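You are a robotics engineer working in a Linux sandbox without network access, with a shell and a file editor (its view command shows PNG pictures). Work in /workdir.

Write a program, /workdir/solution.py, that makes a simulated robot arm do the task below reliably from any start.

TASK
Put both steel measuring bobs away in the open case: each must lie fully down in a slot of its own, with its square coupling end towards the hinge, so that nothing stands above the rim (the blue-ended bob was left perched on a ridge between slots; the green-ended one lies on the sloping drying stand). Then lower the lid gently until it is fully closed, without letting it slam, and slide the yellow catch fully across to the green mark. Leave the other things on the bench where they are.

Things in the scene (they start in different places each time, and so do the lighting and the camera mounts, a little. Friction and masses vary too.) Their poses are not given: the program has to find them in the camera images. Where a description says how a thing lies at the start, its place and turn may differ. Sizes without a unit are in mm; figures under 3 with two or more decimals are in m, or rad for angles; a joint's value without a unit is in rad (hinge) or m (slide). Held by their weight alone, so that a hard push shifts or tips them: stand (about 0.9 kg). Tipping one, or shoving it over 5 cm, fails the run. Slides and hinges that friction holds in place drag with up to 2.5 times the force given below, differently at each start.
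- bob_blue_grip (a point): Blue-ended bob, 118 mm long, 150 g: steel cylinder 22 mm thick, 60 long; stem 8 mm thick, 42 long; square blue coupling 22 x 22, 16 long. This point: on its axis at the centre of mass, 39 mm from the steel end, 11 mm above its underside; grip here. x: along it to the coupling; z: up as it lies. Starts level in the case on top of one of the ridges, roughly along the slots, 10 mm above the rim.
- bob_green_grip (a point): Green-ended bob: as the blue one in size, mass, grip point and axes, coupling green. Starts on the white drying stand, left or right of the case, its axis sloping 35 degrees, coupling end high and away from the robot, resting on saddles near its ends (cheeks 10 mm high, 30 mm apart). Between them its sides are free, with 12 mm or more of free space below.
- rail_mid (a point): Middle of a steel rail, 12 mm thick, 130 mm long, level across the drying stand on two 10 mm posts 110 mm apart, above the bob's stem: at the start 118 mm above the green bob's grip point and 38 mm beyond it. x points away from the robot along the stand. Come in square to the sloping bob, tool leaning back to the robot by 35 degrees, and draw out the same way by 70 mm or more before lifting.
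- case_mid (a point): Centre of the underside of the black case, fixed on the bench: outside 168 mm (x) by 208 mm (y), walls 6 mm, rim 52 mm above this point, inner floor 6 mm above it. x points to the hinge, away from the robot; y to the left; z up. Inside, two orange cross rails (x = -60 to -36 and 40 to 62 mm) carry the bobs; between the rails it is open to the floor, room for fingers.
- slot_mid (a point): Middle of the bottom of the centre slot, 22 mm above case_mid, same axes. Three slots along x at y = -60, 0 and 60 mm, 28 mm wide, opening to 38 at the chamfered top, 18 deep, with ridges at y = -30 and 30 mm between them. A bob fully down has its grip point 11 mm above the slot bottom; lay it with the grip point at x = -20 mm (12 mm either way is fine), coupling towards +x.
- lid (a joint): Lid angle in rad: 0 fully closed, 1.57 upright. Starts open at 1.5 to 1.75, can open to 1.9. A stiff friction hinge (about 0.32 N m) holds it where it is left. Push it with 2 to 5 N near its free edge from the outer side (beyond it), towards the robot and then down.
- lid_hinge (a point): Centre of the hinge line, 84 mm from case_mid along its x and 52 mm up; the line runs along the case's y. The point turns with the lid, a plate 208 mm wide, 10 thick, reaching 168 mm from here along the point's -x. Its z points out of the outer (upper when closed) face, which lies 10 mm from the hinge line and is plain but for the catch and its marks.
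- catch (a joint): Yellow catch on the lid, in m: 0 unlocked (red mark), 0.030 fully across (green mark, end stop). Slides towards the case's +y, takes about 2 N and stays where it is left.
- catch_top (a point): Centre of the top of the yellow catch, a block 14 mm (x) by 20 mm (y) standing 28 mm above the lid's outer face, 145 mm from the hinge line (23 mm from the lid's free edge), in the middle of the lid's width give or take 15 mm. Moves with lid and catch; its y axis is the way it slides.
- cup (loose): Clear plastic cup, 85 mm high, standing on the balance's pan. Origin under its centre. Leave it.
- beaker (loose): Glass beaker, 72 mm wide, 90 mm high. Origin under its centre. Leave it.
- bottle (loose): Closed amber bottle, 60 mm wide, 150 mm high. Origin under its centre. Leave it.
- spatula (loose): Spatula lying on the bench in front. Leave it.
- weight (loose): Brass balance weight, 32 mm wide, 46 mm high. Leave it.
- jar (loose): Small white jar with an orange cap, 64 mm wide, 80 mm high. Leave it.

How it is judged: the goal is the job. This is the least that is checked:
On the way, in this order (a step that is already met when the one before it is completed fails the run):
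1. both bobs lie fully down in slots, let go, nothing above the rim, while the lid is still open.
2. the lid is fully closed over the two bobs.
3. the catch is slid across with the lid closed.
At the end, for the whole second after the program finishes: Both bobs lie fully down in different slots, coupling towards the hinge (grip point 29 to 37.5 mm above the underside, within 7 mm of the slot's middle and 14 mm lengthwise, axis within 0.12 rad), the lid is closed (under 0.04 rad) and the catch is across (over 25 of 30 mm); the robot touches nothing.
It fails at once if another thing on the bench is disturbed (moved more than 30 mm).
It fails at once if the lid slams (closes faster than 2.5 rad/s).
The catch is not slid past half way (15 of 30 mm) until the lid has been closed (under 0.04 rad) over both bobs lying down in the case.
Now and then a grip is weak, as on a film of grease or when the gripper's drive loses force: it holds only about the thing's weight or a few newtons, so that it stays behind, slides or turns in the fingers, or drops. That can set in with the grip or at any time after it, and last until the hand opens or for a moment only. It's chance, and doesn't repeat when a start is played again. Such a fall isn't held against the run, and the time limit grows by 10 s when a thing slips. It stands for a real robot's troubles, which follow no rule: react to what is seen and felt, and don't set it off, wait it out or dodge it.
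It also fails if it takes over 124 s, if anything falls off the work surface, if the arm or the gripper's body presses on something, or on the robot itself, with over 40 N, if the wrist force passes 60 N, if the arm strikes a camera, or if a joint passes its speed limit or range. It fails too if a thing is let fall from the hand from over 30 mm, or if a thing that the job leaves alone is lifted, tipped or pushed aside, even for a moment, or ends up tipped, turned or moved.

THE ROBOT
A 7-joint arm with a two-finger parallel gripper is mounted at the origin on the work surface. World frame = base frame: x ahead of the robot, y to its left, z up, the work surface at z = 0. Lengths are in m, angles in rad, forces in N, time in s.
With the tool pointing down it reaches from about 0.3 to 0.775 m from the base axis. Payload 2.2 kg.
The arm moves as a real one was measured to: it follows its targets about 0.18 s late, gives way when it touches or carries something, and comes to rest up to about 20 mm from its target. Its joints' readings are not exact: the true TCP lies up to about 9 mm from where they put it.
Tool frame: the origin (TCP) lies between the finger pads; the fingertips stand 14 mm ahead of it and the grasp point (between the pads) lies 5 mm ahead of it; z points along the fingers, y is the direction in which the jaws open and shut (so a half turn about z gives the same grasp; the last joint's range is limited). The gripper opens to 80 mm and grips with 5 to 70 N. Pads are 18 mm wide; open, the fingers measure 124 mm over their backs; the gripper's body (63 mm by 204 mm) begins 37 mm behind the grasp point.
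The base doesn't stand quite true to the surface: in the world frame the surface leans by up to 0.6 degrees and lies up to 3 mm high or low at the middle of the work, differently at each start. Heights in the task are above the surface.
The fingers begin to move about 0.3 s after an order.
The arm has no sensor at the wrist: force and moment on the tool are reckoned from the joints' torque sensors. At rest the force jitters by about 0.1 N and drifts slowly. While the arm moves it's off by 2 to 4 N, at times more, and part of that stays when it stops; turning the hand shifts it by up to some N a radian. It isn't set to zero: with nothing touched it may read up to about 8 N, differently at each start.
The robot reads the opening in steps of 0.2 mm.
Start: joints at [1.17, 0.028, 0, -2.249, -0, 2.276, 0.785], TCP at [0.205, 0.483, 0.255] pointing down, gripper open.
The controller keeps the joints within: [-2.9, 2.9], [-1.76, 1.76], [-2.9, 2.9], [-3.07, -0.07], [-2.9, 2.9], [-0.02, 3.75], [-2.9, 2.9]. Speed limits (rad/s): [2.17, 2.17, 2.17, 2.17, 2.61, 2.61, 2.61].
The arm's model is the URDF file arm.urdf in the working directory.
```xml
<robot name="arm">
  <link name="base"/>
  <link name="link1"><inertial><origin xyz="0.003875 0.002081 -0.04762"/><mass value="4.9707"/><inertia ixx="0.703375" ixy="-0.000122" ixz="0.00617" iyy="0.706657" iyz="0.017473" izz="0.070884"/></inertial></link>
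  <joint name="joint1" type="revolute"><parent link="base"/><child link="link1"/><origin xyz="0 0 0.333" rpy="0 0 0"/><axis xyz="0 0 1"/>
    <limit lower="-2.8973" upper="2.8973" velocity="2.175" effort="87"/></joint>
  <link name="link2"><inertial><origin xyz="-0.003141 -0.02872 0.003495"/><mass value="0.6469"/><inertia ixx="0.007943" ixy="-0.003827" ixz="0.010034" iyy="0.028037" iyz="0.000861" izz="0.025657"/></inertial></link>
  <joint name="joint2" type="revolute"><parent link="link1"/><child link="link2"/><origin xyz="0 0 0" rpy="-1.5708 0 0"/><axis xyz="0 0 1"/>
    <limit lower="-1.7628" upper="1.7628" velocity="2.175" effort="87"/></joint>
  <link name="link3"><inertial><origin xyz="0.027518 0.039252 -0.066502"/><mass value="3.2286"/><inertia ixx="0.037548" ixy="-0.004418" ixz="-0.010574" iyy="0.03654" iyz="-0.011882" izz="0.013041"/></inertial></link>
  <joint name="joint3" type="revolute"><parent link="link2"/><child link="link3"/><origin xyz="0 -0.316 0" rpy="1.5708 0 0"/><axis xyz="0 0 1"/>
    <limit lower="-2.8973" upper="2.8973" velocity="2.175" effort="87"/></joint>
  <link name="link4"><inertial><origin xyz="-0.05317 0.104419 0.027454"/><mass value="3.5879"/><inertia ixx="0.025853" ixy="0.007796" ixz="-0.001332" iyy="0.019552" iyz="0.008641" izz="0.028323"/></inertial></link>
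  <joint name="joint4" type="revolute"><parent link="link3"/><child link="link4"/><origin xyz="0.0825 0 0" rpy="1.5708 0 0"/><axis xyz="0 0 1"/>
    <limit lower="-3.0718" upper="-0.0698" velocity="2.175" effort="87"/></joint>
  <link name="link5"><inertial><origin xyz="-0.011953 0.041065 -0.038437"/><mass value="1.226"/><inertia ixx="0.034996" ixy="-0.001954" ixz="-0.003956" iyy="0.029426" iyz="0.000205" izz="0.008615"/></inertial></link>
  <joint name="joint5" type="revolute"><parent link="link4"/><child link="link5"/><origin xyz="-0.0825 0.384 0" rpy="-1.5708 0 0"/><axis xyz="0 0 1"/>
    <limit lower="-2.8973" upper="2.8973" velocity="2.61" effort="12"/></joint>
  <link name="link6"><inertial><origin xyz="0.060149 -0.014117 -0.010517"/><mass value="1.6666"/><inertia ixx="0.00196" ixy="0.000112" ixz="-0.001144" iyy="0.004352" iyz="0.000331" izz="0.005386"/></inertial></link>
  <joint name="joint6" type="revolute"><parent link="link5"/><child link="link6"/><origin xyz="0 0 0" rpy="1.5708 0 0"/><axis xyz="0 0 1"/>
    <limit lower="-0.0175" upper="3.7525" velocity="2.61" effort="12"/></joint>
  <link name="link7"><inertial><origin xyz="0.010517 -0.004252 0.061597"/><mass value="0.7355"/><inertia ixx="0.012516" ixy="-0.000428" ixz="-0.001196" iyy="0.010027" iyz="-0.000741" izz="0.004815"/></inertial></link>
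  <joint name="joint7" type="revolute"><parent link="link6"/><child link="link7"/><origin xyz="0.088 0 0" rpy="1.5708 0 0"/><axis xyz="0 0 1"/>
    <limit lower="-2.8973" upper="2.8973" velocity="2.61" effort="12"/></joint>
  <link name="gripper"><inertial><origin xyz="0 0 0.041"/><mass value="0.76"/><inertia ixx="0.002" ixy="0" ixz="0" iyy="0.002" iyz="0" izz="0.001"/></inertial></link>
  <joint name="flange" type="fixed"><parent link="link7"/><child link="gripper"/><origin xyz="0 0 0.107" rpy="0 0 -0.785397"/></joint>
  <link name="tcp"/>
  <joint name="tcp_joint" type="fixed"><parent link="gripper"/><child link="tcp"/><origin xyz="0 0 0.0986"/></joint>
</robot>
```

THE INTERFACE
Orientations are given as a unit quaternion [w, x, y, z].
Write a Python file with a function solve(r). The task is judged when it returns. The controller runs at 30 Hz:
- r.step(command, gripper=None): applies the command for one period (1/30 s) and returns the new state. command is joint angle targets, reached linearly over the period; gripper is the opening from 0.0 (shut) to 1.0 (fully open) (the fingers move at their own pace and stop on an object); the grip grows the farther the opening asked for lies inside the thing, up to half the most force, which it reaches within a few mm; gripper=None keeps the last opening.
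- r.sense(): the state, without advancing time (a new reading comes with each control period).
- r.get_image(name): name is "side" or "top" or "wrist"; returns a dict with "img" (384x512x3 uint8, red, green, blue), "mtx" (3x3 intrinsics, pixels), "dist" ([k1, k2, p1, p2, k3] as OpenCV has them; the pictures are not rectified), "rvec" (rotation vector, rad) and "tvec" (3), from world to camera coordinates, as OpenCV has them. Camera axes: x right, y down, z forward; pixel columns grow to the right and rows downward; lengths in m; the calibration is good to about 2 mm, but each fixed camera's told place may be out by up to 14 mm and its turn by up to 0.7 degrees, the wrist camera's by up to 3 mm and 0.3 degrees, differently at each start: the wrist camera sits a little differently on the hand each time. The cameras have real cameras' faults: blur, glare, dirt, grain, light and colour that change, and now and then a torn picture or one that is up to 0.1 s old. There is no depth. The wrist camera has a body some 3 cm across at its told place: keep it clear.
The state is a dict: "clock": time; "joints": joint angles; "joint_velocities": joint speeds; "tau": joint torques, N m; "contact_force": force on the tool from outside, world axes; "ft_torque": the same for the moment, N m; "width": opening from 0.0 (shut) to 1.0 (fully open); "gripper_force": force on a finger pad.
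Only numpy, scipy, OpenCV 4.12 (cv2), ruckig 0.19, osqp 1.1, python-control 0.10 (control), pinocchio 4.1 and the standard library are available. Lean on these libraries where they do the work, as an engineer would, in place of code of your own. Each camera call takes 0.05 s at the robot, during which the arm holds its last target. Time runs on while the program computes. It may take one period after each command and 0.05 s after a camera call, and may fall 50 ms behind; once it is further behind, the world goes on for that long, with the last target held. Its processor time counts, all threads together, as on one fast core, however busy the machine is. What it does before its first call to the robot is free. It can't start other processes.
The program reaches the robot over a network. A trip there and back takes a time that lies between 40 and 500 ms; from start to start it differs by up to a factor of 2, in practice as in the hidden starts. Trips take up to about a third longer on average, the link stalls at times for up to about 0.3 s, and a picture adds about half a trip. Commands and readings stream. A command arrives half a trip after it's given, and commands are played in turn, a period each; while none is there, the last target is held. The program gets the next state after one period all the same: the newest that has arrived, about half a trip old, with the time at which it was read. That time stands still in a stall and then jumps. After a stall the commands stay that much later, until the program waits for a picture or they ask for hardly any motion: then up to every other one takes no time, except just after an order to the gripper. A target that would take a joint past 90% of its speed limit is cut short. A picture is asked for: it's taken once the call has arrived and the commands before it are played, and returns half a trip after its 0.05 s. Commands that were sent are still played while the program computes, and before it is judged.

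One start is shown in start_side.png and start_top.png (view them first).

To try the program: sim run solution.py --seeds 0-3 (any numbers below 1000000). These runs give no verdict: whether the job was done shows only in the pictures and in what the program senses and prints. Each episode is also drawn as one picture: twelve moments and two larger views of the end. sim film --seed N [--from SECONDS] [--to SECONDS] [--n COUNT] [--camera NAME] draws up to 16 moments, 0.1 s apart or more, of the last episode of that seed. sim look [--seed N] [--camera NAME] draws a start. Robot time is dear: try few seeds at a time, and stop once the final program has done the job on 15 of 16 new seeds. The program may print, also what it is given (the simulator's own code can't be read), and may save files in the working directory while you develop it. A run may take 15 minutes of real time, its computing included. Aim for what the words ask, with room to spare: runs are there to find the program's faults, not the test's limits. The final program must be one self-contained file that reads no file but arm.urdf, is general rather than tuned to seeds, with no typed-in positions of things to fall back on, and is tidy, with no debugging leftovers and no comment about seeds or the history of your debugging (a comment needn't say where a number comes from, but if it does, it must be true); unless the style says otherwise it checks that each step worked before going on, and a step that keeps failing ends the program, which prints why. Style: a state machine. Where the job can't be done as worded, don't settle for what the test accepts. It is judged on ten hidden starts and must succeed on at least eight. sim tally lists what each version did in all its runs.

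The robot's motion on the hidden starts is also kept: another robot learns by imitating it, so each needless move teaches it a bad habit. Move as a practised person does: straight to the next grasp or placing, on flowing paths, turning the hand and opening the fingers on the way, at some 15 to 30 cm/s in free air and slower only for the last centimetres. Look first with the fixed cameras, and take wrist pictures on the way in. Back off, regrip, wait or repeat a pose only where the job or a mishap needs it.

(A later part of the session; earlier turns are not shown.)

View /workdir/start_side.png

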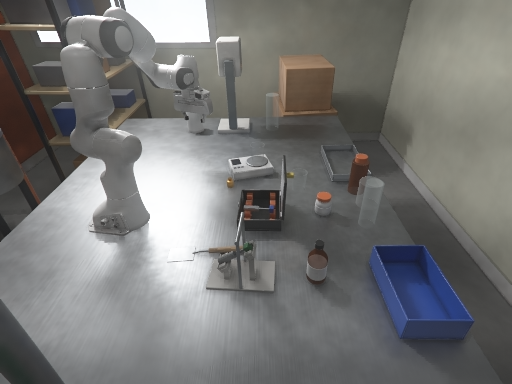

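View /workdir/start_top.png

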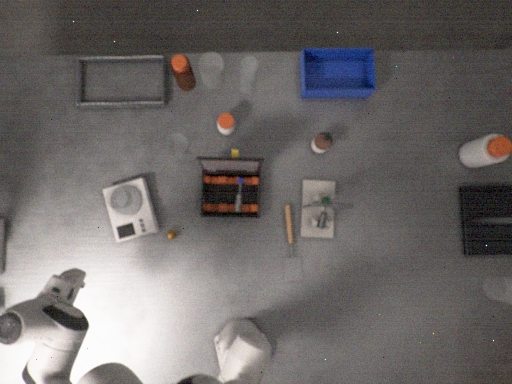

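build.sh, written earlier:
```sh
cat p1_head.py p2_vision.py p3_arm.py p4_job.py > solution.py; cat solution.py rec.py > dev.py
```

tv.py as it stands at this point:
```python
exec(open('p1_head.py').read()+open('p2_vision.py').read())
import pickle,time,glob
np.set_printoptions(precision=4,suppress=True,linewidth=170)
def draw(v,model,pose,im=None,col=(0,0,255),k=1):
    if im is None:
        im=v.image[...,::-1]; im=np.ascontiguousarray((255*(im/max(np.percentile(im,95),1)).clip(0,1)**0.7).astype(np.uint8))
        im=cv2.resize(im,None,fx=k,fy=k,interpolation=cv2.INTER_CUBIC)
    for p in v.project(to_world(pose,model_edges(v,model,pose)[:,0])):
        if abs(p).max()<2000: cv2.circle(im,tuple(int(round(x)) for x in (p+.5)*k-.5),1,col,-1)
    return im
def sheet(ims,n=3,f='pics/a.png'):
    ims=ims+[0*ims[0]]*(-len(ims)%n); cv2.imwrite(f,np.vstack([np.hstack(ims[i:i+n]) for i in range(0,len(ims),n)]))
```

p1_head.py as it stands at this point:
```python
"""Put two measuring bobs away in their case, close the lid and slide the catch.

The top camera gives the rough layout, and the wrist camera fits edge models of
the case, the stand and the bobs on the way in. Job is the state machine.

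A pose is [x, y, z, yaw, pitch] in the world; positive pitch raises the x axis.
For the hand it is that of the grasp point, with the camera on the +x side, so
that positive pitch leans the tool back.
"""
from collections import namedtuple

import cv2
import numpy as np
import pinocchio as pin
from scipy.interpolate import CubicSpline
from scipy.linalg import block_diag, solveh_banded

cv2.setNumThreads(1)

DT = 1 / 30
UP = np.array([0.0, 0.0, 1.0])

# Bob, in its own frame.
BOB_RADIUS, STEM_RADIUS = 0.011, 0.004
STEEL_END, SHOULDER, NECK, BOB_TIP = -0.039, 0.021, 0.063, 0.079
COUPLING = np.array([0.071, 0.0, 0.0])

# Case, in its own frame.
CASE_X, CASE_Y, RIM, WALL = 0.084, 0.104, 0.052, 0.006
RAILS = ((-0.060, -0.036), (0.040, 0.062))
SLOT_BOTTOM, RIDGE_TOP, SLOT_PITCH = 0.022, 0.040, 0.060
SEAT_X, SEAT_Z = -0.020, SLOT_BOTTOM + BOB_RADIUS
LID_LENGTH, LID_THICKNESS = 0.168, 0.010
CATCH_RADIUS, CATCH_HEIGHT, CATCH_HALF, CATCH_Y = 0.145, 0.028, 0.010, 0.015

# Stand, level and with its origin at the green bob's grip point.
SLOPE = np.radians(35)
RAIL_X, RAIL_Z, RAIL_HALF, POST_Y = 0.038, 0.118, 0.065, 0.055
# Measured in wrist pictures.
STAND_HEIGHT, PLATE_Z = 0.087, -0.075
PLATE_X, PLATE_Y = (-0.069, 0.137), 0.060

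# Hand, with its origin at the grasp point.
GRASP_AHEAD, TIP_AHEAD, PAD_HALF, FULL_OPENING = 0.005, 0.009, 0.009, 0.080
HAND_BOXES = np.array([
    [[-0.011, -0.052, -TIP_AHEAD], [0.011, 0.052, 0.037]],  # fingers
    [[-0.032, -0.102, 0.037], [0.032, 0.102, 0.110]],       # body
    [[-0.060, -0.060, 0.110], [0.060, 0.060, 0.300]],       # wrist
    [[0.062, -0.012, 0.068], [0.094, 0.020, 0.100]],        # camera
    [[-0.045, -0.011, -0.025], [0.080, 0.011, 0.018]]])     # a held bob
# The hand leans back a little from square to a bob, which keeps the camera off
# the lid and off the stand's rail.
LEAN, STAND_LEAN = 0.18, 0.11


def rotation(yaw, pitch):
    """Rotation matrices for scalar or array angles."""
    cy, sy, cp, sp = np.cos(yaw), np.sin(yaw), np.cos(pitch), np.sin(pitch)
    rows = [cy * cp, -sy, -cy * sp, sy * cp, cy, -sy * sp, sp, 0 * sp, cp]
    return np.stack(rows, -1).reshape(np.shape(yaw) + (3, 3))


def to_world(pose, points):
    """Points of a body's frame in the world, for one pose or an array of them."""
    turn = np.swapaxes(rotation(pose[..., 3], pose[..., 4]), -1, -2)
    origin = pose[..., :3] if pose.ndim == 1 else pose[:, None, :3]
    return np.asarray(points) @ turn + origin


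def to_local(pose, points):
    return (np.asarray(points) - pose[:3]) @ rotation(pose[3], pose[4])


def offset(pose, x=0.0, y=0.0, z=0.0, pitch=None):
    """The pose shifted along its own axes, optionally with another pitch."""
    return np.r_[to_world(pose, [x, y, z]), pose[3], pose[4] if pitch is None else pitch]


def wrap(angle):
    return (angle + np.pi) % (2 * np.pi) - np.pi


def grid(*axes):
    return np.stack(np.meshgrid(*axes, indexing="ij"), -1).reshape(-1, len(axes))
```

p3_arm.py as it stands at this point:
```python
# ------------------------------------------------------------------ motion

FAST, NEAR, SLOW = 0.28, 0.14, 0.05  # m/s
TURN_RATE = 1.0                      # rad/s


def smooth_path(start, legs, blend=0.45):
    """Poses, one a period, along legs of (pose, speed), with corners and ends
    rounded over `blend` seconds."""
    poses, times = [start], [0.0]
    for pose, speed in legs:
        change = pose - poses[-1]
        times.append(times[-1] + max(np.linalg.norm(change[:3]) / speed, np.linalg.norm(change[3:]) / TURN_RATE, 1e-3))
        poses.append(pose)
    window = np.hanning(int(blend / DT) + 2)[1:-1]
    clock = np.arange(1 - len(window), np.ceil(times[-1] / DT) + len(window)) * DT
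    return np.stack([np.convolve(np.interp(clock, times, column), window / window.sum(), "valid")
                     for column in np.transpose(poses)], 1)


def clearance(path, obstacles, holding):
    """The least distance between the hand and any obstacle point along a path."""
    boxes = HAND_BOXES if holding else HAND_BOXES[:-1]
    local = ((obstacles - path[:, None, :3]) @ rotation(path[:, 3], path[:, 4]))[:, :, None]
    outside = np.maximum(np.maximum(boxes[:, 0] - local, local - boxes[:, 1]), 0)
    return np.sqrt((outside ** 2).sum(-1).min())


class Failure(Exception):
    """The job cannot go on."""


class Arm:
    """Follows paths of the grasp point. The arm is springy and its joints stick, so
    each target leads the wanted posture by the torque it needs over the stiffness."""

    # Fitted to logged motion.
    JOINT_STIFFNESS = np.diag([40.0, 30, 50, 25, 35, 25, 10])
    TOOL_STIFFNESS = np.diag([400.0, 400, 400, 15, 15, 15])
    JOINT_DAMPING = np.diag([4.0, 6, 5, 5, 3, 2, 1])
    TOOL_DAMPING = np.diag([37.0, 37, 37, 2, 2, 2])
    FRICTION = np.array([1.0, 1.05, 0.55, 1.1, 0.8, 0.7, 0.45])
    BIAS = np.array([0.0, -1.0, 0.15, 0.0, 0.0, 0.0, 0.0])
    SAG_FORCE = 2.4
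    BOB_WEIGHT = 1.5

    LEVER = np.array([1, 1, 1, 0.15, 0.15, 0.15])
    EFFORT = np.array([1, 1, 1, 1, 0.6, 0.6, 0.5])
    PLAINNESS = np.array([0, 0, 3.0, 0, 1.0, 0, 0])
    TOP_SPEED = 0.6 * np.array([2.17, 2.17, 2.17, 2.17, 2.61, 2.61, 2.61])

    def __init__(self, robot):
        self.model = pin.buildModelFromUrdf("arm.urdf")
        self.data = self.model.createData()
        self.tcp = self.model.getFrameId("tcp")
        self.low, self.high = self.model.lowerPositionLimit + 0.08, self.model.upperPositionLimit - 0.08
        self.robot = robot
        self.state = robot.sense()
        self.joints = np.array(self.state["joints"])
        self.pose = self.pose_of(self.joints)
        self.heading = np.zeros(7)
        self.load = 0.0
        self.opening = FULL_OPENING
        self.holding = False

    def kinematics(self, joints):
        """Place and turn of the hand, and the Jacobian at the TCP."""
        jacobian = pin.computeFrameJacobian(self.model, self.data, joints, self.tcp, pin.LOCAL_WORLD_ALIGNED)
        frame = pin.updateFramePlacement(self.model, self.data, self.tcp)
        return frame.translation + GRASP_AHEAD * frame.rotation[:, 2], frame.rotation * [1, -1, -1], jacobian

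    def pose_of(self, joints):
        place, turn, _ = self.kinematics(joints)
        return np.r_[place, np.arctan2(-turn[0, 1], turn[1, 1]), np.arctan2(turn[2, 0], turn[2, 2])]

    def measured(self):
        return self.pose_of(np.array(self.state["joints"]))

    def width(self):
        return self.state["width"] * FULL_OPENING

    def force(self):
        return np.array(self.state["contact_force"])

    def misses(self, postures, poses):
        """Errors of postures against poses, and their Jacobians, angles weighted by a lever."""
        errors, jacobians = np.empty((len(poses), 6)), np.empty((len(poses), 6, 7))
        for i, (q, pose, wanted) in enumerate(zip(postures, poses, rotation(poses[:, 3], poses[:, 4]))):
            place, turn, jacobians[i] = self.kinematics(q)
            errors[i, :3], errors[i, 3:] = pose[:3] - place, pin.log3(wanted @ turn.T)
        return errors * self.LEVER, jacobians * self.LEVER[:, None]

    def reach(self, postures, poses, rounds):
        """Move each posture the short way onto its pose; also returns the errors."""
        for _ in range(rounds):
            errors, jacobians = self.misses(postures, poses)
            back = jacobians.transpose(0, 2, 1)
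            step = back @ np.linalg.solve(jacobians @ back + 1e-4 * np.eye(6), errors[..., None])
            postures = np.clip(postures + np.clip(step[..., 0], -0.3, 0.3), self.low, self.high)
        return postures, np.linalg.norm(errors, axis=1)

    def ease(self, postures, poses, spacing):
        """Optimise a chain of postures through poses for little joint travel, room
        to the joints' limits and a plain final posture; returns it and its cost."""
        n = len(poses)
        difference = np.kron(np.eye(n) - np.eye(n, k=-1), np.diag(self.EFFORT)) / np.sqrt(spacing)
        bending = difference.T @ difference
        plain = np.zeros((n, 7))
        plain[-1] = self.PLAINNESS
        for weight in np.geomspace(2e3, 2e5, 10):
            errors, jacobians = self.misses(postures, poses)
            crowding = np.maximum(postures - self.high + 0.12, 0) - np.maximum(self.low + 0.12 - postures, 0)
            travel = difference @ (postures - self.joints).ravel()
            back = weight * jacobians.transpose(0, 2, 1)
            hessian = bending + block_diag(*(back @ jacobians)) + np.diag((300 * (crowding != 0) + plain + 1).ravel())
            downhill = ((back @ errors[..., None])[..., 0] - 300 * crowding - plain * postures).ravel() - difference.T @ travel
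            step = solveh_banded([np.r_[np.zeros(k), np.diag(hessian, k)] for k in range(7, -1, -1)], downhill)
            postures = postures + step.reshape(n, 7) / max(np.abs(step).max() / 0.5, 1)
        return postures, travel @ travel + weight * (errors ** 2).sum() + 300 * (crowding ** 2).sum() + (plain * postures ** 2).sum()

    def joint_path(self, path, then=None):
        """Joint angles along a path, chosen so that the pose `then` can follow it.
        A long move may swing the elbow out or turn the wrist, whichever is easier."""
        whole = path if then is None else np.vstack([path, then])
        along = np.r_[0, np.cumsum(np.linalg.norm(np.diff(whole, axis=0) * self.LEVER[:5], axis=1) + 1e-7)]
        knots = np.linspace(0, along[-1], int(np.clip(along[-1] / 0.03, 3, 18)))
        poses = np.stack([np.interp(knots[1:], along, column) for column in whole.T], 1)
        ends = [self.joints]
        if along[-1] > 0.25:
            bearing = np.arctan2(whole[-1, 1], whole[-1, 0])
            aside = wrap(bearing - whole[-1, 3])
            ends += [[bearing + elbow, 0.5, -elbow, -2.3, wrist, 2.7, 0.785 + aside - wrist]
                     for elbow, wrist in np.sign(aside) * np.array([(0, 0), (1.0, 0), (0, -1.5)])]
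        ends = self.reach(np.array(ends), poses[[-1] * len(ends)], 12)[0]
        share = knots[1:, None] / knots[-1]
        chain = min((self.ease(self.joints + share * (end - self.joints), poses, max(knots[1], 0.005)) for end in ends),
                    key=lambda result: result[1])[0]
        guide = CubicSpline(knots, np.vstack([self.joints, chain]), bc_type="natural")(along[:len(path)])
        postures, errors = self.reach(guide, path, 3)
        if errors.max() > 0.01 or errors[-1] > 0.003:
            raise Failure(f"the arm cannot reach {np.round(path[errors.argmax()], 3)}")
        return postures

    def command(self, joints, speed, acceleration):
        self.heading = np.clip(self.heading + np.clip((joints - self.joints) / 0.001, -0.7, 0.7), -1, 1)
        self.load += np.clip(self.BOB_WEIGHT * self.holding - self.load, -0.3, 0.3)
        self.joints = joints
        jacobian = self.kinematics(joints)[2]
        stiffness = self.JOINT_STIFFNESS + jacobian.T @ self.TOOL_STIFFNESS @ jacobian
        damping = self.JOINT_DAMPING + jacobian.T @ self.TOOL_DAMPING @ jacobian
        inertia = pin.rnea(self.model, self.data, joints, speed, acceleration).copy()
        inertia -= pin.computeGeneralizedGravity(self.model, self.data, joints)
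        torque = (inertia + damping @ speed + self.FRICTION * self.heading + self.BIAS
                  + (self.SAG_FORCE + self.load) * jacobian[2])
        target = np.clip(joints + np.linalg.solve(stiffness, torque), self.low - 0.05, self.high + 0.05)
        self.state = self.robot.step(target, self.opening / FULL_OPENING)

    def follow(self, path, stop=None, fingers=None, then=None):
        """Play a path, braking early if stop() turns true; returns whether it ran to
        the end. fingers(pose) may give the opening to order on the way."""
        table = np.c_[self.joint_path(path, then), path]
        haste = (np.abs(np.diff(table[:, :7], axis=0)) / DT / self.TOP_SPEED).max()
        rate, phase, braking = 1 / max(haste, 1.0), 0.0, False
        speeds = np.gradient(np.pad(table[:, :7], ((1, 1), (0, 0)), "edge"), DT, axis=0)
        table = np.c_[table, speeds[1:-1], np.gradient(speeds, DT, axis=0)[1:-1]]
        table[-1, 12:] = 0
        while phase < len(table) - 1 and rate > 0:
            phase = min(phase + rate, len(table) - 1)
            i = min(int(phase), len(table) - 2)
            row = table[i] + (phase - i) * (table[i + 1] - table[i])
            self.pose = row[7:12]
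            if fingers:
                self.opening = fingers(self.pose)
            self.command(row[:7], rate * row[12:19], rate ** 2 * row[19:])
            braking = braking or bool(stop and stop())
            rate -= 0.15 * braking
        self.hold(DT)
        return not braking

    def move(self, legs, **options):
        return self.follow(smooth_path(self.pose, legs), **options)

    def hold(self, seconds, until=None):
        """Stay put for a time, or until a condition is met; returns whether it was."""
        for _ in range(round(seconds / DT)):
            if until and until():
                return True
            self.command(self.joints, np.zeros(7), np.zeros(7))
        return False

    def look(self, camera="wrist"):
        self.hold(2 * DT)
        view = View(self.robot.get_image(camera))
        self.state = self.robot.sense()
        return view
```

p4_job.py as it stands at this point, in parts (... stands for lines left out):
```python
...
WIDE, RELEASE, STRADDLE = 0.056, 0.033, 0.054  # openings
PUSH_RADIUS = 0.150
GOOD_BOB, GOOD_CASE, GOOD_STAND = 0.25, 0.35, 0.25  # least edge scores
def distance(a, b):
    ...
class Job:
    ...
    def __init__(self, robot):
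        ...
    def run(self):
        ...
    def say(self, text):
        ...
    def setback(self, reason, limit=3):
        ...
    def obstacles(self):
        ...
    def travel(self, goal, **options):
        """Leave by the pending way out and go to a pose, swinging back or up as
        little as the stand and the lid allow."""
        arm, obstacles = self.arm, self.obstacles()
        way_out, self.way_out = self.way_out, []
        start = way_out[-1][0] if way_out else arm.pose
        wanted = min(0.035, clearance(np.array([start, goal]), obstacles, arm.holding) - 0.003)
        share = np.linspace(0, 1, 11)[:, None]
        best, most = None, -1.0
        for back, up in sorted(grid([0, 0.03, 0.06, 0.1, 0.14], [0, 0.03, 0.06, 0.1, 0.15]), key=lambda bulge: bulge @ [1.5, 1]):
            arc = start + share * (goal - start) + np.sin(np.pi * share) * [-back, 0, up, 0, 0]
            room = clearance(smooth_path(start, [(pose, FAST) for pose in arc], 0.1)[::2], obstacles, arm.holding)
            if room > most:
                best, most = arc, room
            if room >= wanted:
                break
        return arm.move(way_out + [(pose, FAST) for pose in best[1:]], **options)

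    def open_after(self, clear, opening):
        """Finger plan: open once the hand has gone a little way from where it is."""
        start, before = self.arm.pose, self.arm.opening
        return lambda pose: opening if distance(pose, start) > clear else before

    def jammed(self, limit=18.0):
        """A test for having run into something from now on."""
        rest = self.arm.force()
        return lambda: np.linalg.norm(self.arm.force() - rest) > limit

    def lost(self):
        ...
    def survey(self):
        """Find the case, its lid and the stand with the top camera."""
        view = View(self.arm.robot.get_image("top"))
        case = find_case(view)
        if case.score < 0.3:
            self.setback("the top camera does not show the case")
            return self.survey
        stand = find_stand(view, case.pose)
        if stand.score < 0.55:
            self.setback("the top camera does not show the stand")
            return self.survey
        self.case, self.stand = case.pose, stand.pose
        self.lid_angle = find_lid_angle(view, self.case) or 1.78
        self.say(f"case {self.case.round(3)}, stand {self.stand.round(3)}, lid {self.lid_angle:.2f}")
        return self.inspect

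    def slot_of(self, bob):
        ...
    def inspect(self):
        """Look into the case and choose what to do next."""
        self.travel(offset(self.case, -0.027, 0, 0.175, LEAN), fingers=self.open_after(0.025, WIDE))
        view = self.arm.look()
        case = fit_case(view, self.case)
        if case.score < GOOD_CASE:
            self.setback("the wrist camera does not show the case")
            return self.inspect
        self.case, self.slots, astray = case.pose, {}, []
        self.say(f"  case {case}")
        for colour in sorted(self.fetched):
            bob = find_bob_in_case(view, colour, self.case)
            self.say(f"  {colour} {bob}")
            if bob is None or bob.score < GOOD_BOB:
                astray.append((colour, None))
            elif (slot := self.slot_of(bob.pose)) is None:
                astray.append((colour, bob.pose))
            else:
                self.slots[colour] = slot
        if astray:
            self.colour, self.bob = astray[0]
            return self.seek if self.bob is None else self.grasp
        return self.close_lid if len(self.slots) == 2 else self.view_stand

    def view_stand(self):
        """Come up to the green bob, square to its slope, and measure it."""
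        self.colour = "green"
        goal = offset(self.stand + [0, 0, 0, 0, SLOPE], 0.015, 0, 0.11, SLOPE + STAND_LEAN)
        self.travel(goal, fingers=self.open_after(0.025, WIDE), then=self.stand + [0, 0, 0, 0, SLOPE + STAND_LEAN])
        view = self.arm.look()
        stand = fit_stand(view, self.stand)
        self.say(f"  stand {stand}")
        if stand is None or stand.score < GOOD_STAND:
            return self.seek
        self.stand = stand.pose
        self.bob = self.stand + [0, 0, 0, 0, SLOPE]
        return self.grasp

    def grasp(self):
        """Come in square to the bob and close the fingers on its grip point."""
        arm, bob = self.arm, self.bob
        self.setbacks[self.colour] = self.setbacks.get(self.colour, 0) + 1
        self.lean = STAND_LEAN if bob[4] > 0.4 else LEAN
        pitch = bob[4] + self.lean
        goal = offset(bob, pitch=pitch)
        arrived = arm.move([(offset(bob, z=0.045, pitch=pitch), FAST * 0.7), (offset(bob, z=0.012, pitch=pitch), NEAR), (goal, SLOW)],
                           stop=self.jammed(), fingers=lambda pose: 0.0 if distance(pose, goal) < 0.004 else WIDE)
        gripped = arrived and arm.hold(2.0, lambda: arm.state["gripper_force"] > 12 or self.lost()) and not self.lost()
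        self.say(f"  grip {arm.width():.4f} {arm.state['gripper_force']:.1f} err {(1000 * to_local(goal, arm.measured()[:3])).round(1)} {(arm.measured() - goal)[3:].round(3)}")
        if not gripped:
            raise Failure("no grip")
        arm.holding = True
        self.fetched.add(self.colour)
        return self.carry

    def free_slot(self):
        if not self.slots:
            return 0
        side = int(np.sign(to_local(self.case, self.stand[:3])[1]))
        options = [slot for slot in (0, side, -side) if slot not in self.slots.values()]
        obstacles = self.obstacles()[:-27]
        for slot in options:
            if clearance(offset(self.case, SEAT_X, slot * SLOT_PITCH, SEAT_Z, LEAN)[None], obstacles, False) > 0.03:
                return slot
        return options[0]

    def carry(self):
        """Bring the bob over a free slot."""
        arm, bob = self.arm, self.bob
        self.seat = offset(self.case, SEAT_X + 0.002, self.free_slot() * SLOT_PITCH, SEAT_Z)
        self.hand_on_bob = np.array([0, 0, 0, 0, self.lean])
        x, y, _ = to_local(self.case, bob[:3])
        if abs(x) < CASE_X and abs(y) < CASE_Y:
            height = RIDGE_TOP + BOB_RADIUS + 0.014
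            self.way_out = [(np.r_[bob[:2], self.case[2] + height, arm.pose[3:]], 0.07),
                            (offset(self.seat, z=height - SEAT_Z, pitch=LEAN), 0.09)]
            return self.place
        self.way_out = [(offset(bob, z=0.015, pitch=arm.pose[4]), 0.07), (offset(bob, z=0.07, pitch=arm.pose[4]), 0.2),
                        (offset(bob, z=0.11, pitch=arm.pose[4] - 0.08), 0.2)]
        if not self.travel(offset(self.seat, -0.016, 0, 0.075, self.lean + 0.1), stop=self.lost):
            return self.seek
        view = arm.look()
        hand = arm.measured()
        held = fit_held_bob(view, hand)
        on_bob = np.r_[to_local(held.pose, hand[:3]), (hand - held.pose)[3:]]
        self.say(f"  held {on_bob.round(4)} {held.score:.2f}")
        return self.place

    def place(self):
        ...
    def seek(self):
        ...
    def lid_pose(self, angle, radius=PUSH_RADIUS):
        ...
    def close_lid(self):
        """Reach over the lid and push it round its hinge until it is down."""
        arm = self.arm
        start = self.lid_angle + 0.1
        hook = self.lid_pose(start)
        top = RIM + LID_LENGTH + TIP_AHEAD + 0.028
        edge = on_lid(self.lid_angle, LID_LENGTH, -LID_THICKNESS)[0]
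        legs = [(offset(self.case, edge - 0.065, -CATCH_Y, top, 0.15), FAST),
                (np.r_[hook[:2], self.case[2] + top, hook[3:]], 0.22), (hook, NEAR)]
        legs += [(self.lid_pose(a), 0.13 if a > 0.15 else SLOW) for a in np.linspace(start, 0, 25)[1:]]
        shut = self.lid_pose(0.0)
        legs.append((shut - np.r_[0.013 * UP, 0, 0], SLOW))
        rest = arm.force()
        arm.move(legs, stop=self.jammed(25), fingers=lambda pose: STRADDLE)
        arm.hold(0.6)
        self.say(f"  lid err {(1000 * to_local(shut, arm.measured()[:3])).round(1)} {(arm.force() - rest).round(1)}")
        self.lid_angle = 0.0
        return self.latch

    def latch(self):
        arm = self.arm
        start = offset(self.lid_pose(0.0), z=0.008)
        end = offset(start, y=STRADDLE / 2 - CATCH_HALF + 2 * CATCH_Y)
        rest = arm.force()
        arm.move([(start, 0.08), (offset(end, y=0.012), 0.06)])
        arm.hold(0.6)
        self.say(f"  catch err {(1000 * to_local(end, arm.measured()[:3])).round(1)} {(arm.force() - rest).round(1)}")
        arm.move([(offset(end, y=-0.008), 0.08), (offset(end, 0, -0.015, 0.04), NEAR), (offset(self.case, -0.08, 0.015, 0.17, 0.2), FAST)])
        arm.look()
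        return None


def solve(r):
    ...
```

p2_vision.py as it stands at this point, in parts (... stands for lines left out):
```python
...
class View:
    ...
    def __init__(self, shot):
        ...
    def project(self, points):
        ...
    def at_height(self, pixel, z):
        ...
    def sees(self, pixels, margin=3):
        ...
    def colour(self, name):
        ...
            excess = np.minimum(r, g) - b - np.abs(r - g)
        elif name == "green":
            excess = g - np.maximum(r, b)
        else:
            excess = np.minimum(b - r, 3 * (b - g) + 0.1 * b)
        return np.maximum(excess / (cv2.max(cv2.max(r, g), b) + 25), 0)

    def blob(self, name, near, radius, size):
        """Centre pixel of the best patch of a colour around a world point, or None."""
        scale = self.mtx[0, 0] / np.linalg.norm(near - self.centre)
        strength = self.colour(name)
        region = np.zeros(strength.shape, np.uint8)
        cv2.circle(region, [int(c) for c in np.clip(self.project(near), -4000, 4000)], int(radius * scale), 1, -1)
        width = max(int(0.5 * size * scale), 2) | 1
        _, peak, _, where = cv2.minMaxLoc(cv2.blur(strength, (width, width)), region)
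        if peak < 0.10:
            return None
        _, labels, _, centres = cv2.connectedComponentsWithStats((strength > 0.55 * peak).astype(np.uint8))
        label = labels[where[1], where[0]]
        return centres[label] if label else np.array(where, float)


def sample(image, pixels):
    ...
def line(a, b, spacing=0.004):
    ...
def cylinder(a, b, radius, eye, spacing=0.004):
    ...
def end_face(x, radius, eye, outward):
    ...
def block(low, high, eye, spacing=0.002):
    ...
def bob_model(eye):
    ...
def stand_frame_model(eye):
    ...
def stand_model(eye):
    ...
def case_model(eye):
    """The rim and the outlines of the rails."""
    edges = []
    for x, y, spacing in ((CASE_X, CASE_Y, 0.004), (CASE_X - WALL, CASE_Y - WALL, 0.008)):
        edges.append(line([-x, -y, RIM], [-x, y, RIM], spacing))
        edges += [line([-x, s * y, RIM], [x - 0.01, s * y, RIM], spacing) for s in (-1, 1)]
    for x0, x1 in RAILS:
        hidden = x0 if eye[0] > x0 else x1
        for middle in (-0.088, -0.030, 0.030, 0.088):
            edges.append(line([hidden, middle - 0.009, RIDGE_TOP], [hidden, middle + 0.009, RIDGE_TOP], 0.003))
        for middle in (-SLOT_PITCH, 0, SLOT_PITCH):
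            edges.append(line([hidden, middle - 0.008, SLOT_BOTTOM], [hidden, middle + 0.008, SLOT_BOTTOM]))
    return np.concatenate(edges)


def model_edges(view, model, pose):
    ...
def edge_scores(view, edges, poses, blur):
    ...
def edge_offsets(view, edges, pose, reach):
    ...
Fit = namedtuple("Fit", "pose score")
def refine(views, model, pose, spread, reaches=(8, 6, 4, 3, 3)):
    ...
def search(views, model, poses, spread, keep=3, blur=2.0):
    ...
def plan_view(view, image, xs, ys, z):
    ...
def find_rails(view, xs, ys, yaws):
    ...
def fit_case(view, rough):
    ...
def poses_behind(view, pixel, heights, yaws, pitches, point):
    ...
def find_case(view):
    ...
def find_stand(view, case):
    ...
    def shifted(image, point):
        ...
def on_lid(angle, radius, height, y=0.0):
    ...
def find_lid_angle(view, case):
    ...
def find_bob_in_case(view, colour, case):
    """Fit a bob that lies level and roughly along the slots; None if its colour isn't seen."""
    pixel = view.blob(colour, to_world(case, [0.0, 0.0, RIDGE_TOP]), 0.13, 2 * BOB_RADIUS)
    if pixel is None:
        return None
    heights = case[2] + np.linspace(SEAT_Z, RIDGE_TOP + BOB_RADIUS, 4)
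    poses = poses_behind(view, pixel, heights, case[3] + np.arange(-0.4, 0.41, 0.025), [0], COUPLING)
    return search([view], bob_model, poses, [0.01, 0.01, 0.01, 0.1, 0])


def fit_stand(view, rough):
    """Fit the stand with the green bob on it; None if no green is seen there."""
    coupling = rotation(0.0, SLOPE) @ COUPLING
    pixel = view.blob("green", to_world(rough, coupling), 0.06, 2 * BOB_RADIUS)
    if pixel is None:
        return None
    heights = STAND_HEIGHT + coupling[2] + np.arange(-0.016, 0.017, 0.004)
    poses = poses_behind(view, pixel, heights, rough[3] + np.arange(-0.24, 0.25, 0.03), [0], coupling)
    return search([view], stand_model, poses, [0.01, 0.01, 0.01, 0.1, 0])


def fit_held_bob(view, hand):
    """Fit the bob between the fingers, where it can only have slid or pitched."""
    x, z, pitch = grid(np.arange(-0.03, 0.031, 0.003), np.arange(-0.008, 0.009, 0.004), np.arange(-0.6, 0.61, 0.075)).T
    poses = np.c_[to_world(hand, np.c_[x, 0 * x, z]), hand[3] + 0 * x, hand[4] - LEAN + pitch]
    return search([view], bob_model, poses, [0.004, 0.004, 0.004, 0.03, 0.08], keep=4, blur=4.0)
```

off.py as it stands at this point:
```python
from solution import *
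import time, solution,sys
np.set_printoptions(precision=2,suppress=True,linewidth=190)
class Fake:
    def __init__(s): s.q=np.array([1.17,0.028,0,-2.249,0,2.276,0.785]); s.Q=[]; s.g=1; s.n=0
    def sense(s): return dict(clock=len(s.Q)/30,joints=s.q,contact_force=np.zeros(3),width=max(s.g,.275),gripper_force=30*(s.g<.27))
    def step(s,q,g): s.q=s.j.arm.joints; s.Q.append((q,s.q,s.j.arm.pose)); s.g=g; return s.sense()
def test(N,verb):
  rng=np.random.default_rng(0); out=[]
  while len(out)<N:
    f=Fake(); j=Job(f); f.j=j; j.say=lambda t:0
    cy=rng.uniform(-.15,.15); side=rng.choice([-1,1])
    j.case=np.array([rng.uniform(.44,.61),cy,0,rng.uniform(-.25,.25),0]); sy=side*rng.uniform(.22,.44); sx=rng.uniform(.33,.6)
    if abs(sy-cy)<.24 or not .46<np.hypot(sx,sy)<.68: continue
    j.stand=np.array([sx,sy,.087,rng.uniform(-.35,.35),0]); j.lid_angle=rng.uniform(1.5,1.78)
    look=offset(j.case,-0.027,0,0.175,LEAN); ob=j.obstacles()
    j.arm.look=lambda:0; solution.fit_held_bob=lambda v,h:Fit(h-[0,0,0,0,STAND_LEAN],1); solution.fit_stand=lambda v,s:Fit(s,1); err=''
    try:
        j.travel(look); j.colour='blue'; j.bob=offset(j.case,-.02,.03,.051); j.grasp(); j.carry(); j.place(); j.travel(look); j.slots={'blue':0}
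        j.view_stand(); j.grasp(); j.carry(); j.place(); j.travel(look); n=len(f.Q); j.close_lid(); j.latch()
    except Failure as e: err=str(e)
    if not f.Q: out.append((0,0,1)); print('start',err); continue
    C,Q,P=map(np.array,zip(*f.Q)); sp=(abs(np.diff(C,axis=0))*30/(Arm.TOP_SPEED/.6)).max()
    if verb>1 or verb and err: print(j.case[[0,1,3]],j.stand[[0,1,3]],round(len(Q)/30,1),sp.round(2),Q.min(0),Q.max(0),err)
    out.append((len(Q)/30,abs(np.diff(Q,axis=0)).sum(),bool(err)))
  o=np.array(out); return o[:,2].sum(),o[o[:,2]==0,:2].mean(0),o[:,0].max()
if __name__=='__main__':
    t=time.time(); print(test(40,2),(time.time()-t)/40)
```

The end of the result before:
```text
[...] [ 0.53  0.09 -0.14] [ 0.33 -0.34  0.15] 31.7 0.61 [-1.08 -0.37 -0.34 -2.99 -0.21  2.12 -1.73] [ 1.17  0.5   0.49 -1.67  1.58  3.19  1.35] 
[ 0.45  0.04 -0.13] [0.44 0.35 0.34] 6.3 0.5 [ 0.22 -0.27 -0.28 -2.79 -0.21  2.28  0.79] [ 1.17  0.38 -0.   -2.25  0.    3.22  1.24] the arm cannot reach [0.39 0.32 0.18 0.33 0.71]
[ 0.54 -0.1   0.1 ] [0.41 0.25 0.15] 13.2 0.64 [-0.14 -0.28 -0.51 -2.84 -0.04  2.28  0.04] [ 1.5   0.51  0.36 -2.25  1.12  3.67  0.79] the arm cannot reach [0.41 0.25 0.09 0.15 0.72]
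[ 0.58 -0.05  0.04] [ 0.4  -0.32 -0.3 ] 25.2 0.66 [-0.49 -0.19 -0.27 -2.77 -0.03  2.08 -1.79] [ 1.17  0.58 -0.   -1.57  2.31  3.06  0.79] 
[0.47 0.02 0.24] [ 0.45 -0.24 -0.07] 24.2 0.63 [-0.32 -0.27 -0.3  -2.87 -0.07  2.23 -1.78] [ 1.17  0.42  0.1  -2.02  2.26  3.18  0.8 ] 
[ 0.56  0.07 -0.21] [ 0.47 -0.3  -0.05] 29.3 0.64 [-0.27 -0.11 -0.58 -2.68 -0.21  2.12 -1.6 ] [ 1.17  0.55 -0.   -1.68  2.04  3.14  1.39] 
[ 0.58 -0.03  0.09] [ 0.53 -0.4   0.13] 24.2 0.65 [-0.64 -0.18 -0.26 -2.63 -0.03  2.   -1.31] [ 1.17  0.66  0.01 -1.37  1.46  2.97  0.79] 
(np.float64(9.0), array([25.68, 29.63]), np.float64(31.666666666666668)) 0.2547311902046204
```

```bash
cd /workdir; python3 - <<'E'
def sub(f,*pairs):
    s=open(f).read()
    for a,b in pairs:
        assert a in s,(f,a); s=s.replace(a,b)
    open(f,'w').write(s)
open('ed.py','w').write('''def sub(f,*pairs):
    s=open(f).read()
    for a,b in pairs:
        assert a in s,(f,a); s=s.replace(a,b)
    open(f,'w').write(s)
def between(f,a,b,new):
    s=open(f).read(); i=s.index(a); j=s.index(b,i); open(f,'w').write(s[:i]+new+s[j:])
''')
from ed import between
sub('p1_head.py',("""For the hand it is that of the grasp point, with the camera on the +x side, so
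that positive pitch leans the tool back.""","""For the hand it is that of the grasp point, z up along the fingers, so that
positive pitch leans the tool back; the camera is on its FAR or its NEAR side."""),
("""HAND_BOXES = np.array([""","""FAR, NEAR = 1, -1
CAMERA_BOX = np.array([[0.062, -0.012, 0.068], [0.094, 0.020, 0.100]])
HELD_BOX = np.array([[-0.045, -0.011, -0.025], [0.080, 0.011, 0.018]])
HAND_BOXES = ["""),
("""    [[-0.060, -0.060, 0.110], [0.060, 0.060, 0.300]],       # wrist
    [[0.062, -0.012, 0.068], [0.094, 0.020, 0.100]],        # camera
    [[-0.045, -0.011, -0.025], [0.080, 0.011, 0.018]]])     # a held bob
# The hand leans back a little from square to a bob, which keeps the camera off
# the lid and off the stand's rail.
LEAN, STAND_LEAN = 0.18, 0.11
""","""    [[-0.060, -0.060, 0.110], [0.060, 0.060, 0.300]]]       # wrist
# With the camera on the far side the hand leans back a little from square to a
# bob, which keeps the camera off the lid and off the stand's rail.
CASE_LEAN, STAND_LEAN = 0.17, 0.13
"""),("from scipy.linalg import block_diag, solveh_banded\n","from scipy.linalg import block_diag, solveh_banded\nfrom scipy.ndimage import maximum_filter1d, uniform_filter1d\n"))
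sub('p3_arm.py',("FAST, NEAR, SLOW","FAST, MEDIUM, SLOW"),
("TURN_RATE = 1.0 ","TURN_RATE = 1.1 "),
("""        self.pose = self.pose_of(self.joints)
""","""        self.face(FAR)
"""),
("frame.rotation * [1, -1, -1]","frame.rotation * [self.side, -self.side, -1]"),
("""        return np.r_[place, np.arctan2(-turn[0, 1], turn[1, 1]), np.arctan2(turn[2, 0], turn[2, 2])]
""","""        about = joints[0] + joints[2] - joints[4] - joints[6] + self.neutral
        yaw = about + wrap(np.arctan2(-turn[0, 1], turn[1, 1]) - about)
        return np.r_[place, yaw, np.arctan2(turn[2, 0], turn[2, 2])]
"""),
("""    def kinematics(self""","""    def face(self, side):
        \"\"\"Choose on which side of the hand's pose the camera is to be from now on.\"\"\"
        self.side = side
        self.neutral = np.pi / 4 - np.pi * (side == NEAR)
        self.pose = self.pose_of(self.joints)

    def clearance(self, path, obstacles):
        \"\"\"The least distance between the hand and any obstacle point along a path.\"\"\"
        camera = np.sort(CAMERA_BOX * [self.side, self.side, 1], 0)
        boxes = np.array(HAND_BOXES + [camera] + [HELD_BOX] * self.holding)
        local = ((obstacles - path[:, None, :3]) @ rotation(path[:, 3], path[:, 4]))[:, :, None]
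        outside = np.maximum(np.maximum(boxes[:, 0] - local, local - boxes[:, 1]), 0)
        return np.sqrt((outside ** 2).sum(-1).min())

    def kinematics(self"""),
("aside = wrap(bearing - whole[-1, 3])","aside = bearing - whole[-1, 3]"),
("0.785 + aside - wrist","self.neutral + aside - wrist"))
between('p3_arm.py','def clearance(path','class Failure','')
between('p3_arm.py','        haste =','        while phase','''        haste = (np.abs(np.diff(table[:, :7], axis=0)) / DT / self.TOP_SPEED).max(1)
        clock = np.r_[0, np.cumsum(uniform_filter1d(maximum_filter1d(np.maximum(haste, 1), 9), 9))]
        table = CubicSpline(clock, table)(np.linspace(0, clock[-1], round(clock[-1]) + 1))
        speeds = np.gradient(np.pad(table[:, :7], ((1, 1), (0, 0)), "edge"), DT, axis=0)
        accelerations = uniform_filter1d(np.gradient(speeds, DT, axis=0), 3, axis=0)
        table = np.c_[table, speeds[1:-1], accelerations[1:-1]]
        rate, phase, braking = 1.0, 0.0, False
''')
s=open('p4_job.py').read().replace('NEAR)','MEDIUM)'); open('p4_job.py','w').write(s)
sub('p4_job.py',("clearance(np.array([start, goal]), obstacles, arm.holding)","arm.clearance(np.array([start, goal]), obstacles)"),
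("clearance(smooth_path(start, [(pose, FAST) for pose in arc], 0.1)[::2], obstacles, arm.holding)","arm.clearance(smooth_path(start, [(pose, FAST) for pose in arc], 0.1)[::2], obstacles)"),
("clearance(offset(self.case, SEAT_X, slot * SLOT_PITCH, SEAT_Z, LEAN)[None], obstacles, False)","self.arm.clearance(offset(self.case, SEAT_X, slot * SLOT_PITCH, SEAT_Z, self.lean)[None], obstacles)"),
("0.175, LEAN)","0.175, self.lean_for(0.0))"),
("SLOPE + STAND_LEAN","SLOPE + self.lean_for(SLOPE)"),
("self.lean = STAND_LEAN if bob[4] > 0.4 else LEAN","self.lean = self.lean_for(bob[4])"),
("pitch=LEAN)","pitch=self.lean)"),
("self.lean + 0.1)","1.6 * self.lean)"),
("fit_held_bob(view, hand)","fit_held_bob(view, hand, self.lean)"),
("    def jammed(","""    def lean_for(self, slope):
        \"\"\"How far the hand leans back from square to a bob of this slope.\"\"\"
        if self.arm.side == NEAR:
            return 0.0
        return STAND_LEAN if slope > 0.4 else CASE_LEAN

    def face_stand(self):
        \"\"\"The last joint's range lets the hand lean over a stand on the left only
        with the camera on the near side, and over one on the right with it on the far side.\"\"\"
        self.arm.face(NEAR if self.stand[1] > 0 else FAR)

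    def jammed("""),
("""        self.lid_angle = find_lid""","""        self.face_stand()
        self.lid_angle = find_lid"""),
("top, 0.15), FAST)","top, 0.6 * self.lean_for(0.0)), FAST)"),
("offset(self.case, -0.08, 0.015, 0.17, 0.2)","offset(self.case, -0.06, 0.015, 0.16)"))
sub('p2_vision.py',("def fit_held_bob(view, hand):","def fit_held_bob(view, hand, lean):"),("- LEAN +","- lean +"),
("""    for x0, x1 in RAILS:
        hidden""","""    if eye[0] < -CASE_X:
        edges.append(line([-CASE_X, -CASE_Y, 0], [-CASE_X, CASE_Y, 0], 0.008))
    for x0, x1 in RAILS:
        hidden"""),
("""def blob(self, name, near, radius, size):
        \"\"\"Centre pixel of the best patch of a colour around a world point, or None.\"\"\"
        scale = self.mtx[0, 0] / np.linalg.norm(near - self.centre)
""","""def blob(self, name, corners, size):
        \"\"\"Centre pixel of the best patch of a colour in a region of the world, or None.\"\"\"
        scale = self.mtx[0, 0] / np.linalg.norm(corners.mean(0) - self.centre)
"""),
("cv2.circle(region, [int(c) for c in np.clip(self.project(near), -4000, 4000)], int(radius * scale), 1, -1)","cv2.fillConvexPoly(region, cv2.convexHull(np.clip(self.project(corners), -4000, 4000).astype(np.int32)), 1)"),
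("view.blob(colour, to_world(case, [0.0, 0.0, RIDGE_TOP]), 0.13, 2 * BOB_RADIUS)","view.blob(colour, to_world(case, grid([0.0, 0.075], [-0.09, 0.09], [RIDGE_TOP, RIM])), 2 * BOB_RADIUS)"),
("to_world(rough, coupling), 0.06, 2","to_world(rough, coupling + grid(*[[-0.04, 0.04]] * 3)), 2"))
sub('off.py',("0.175,LEAN); ob","0.175,0); j.face_stand(); look[4]=j.lean_for(0); ob"),("lambda v,h:Fit(h-[0,0,0,0,STAND_LEAN],1)","lambda v,h,l:Fit(h-[0,0,0,0,l],1)"))
E
sh build.sh; OMP_NUM_THREADS=1 python3 off.py
```

```text
[0.55 0.06 0.09] [0.37 0.31 0.16] 24.1 0.65 [ 0.14 -0.54 -0.22 -2.84 -2.01  2.09 -2.46] [ 1.17  0.53 -0.   -1.61  0.16  2.86  0.78] 
[ 0.59 -0.06  0.22] [ 0.48 -0.3  -0.12] 24.1 0.7 [-0.6  -0.49 -0.25 -2.79 -0.04  2.01 -1.64] [ 1.17  0.65  0.09 -1.38  2.16  2.95  0.78] 
[ 0.57 -0.12 -0.13] [ 0.35 -0.41 -0.11] 23.9 0.63 [-0.83 -0.26 -0.27 -2.7  -0.05  2.06 -1.65] [ 1.17  0.58  0.05 -1.51  1.78  2.95  0.81] 
[ 0.58 -0.01 -0.13] [ 0.44  0.23 -0.21] 23.7 0.63 [ 0.01 -0.35 -0.22 -2.71 -1.75  2.08 -2.35] [ 1.17  0.58  0.05 -1.6   0.16  2.76  0.78] 
[ 0.55  0.02 -0.15] [ 0.43  0.43 -0.28] 23.7 0.66 [ 0.05 -0.14 -0.24 -2.69 -1.14  2.08 -2.28] [ 1.17  0.55  0.08 -1.61  0.18  2.83  0.78] 
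[0.51 0.13 0.23] [ 0.44 -0.33  0.08] 23.7 0.62 [-0.5  -0.17 -0.31 -2.77 -0.03  2.1  -1.62] [ 1.17  0.51  0.01 -1.63  1.81  3.08  0.9 ] 
[ 0.57  0.13 -0.  ] [ 0.54 -0.34 -0.06] 23.9 0.64 [-0.33 -0.06 -0.4  -2.56 -0.04  2.02 -1.42] [ 1.17  0.63 -0.   -1.43  1.91  3.08  1.11] 
[0.59 0.14 0.24] [0.37 0.43 0.33] 23.6 0.66 [ 0.22 -0.08 -0.17 -2.71 -1.77  1.94 -2.45] [ 1.17  0.74  0.12 -1.22  0.12  2.94  0.78] 
[ 0.6  -0.02  0.03] [0.4  0.28 0.27] 24.5 0.63 [-0.   -0.23 -0.2  -2.92 -2.3   2.   -2.52] [ 1.17  0.64  0.06 -1.39  0.15  3.05  0.78] 
[ 0.54 -0.11  0.03] [ 0.48  0.4  -0.15] 24.4 0.64 [-0.19 -0.25 -0.26 -2.74 -1.28  2.1  -2.7 ] [ 1.17  0.54  0.07 -1.64  0.17  2.94  0.78] 
[0.55 0.1  0.23] [ 0.48 -0.3   0.07] 23.3 0.62 [-0.4  -0.12 -0.29 -2.68 -0.02  2.07 -1.61] [ 1.17  0.56 -0.   -1.53  1.9   3.04  0.81] 
[ 0.59 -0.11 -0.23] [0.44 0.4  0.23] 24.1 0.63 [-0.17 -0.19 -0.23 -2.69 -1.71  2.03 -2.42] [ 1.17  0.62  0.16 -1.46  0.17  2.96  0.78] 
[ 0.61 -0.    0.14] [ 0.4  -0.29  0.25] 24.1 0.66 [-0.65 -0.42 -0.25 -2.72 -0.04  1.93 -1.73] [ 1.17  0.76  0.07 -1.2   1.69  2.91  0.79] 
[ 0.61  0.   -0.09] [0.57 0.26 0.22] 22.2 0.66 [ 0.12 -0.1  -0.73 -2.5  -0.15  1.94 -2.42] [ 1.21  0.73 -0.   -1.25  0.4   3.43  0.78] 
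[0.6  0.14 0.12] [ 0.4  -0.41 -0.25] 24.7 0.65 [-0.53 -0.05 -0.38 -2.7  -0.01  1.95 -1.59] [ 1.17  0.74 -0.   -1.23  2.    3.11  0.96] 
[0.51 0.06 0.21] [ 0.49  0.34 -0.21] 23.3 0.67 [ 0.12 -0.15 -0.26 -2.69 -1.35  2.15 -2.57] [ 1.17  0.48  0.02 -1.81  0.18  2.9   0.78] 
[0.46 0.01 0.24] [ 0.33 -0.35  0.19] 23.5 0.62 [-0.97 -0.54 -0.31 -2.98 -0.08  2.21 -1.75] [ 1.17  0.39  0.31 -1.97  1.56  3.2   0.8 ] 
[ 0.6   0.03 -0.21] [ 0.53 -0.33 -0.23] 22.9 0.72 [-1.37 -0.11 -0.27 -2.54 -0.98  2.    0.65] [ 1.17  0.68  0.59 -1.4   0.13  3.57  1.46] 
[ 0.45 -0.13 -0.05] [0.46 0.41 0.29] 24.2 0.67 [-0.28 -0.39 -0.33 -2.82 -1.7   2.19 -2.71] [ 1.17  0.53  0.08 -1.93  0.19  3.    0.78] 
[0.47 0.04 0.09] [ 0.52  0.29 -0.03] 22.9 0.67 [ 0.07 -0.22 -0.29 -2.69 -1.65  2.21 -2.5 ] [ 1.17  0.48  0.03 -1.99  0.2   2.94  0.78] 
[0.46 0.09 0.04] [ 0.55 -0.26 -0.01] 23.8 0.62 [-0.27 -0.23 -0.3  -2.78 -0.15  2.21 -1.54] [ 1.17  0.51  0.05 -1.95  2.05  3.19  1.08] 
[ 0.58 -0.1  -0.01] [ 0.49 -0.4   0.11] 23.4 0.64 [-0.64 -0.23 -0.27 -2.68 -0.04  1.99 -1.44] [ 1.17  0.67 -0.   -1.35  1.57  2.95  0.79] 
[ 0.58 -0.13 -0.06] [0.6  0.29 0.2 ] 23.5 0.61 [-0.11 -0.22 -0.66 -2.63 -0.15  1.99 -2.68] [ 1.17  0.68 -0.   -1.37  0.38  3.33  0.78] 
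[ 0.45 -0.02  0.1 ] [ 0.55 -0.39 -0.12] 22.8 0.62 [-0.59 -0.34 -0.31 -2.84 -0.11  2.22 -1.35] [ 1.17  0.63  0.1  -1.89  1.77  3.2   0.83] 
[ 0.5  -0.08 -0.04] [ 0.36  0.34 -0.07] 24.0 0.65 [-0.05 -0.39 -0.86 -2.98 -1.6   2.19 -2.71] [ 1.17  0.47  0.06 -1.91  0.48  2.89  0.78] 
[0.51 0.1  0.24] [0.47 0.43 0.18] 23.1 0.66 [ 0.2  -0.11 -0.23 -2.56 -1.45  2.11 -2.52] [ 1.17  0.56  0.02 -1.69  0.17  2.91  0.78] 
[ 0.56 -0.01 -0.1 ] [ 0.48 -0.39 -0.28] 23.6 0.62 [-0.39 -0.18 -0.36 -2.63 -0.06  2.09 -1.48] [ 1.17  0.55 -0.   -1.62  2.08  3.07  0.96] 
[ 0.52 -0.13 -0.04] [ 0.49  0.31 -0.26] 24.5 0.64 [-0.23 -0.29 -0.28 -2.89 -1.41  2.09 -2.7 ] [ 1.17  0.52  0.1  -1.61  0.18  2.96  0.78] 
[0.59 0.06 0.04] [ 0.52 -0.23  0.05] 23.8 0.65 [-0.14 -0.11 -0.37 -2.62 -0.02  1.97 -1.61] [ 1.17  0.7  -0.   -1.3   2.11  3.07  0.9 ] 
[0.58 0.01 0.25] [ 0.38  0.3  -0.08] 24.1 0.66 [ 0.05 -0.54 -0.26 -2.91 -1.73  2.02 -2.7 ] [ 1.17  0.63  0.08 -1.43  0.19  2.77  0.78] 
[ 0.46 -0.02  0.11] [0.38 0.28 0.25] 23.8 0.67 [-0.02 -0.35 -0.33 -2.93 -2.25  2.21 -2.67] [ 1.17  0.38  0.06 -2.01  0.3   3.06  0.78] 
[ 0.59 -0.   -0.21] [ 0.42  0.37 -0.23] 23.9 0.63 [-0.02 -0.17 -0.21 -2.81 -1.33  2.   -2.26] [ 1.17  0.65  0.13 -1.38  0.16  2.87  0.78] 
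[ 0.6  -0.04 -0.15] [ 0.34  0.33 -0.24] 24.6 0.63 [-0.   -0.52 -0.41 -2.96 -1.43  1.94 -2.38] [ 1.17  0.74  0.14 -1.24  0.24  2.73  0.78] 
[ 0.53  0.09 -0.14] [ 0.33 -0.34  0.15] 25.3 0.62 [-1.05 -0.37 -0.39 -2.99 -0.15  2.12 -1.76] [ 1.17  0.5   0.47 -1.67  1.6   3.2   1.21] 
[ 0.45  0.04 -0.13] [0.44 0.35 0.34] 22.9 0.67 [ 0.06 -0.23 -0.33 -2.74 -2.07  2.21 -2.29] [ 1.17  0.43  0.17 -2.    0.22  3.02  0.78] 
[ 0.54 -0.1   0.1 ] [0.41 0.25 0.15] 24.9 0.65 [-0.26 -0.31 -0.32 -2.93 -2.21  2.07 -2.71] [ 1.17  0.55  0.07 -1.56  0.22  3.06  0.78] 
[ 0.58 -0.05  0.04] [ 0.4  -0.32 -0.3 ] 24.2 0.62 [-0.56 -0.26 -0.27 -2.76 -0.05  2.08 -1.82] [ 1.17  0.58  0.1  -1.57  2.34  3.03  0.79] 
[0.47 0.02 0.24] [ 0.45 -0.24 -0.07] 22.8 0.63 [-0.33 -0.27 -0.3  -2.79 -0.07  2.23 -1.81] [ 1.17  0.42  0.09 -2.02  2.28  3.16  0.8 ] 
[ 0.56  0.07 -0.21] [ 0.47 -0.3  -0.05] 24.6 0.64 [-0.27 -0.11 -0.6  -2.68 -0.14  2.11 -1.63] [ 1.17  0.55 -0.   -1.68  2.07  3.15  1.22] 
[ 0.58 -0.03  0.09] [ 0.53 -0.4   0.13] 23.4 0.65 [-0.64 -0.18 -0.27 -2.63 -0.03  2.   -1.34] [ 1.17  0.66  0.01 -1.37  1.49  2.96  0.79] 
(np.float64(0.0), array([23.8 , 28.54]), np.float64(25.333333333333332)) 0.30199834108352663
```

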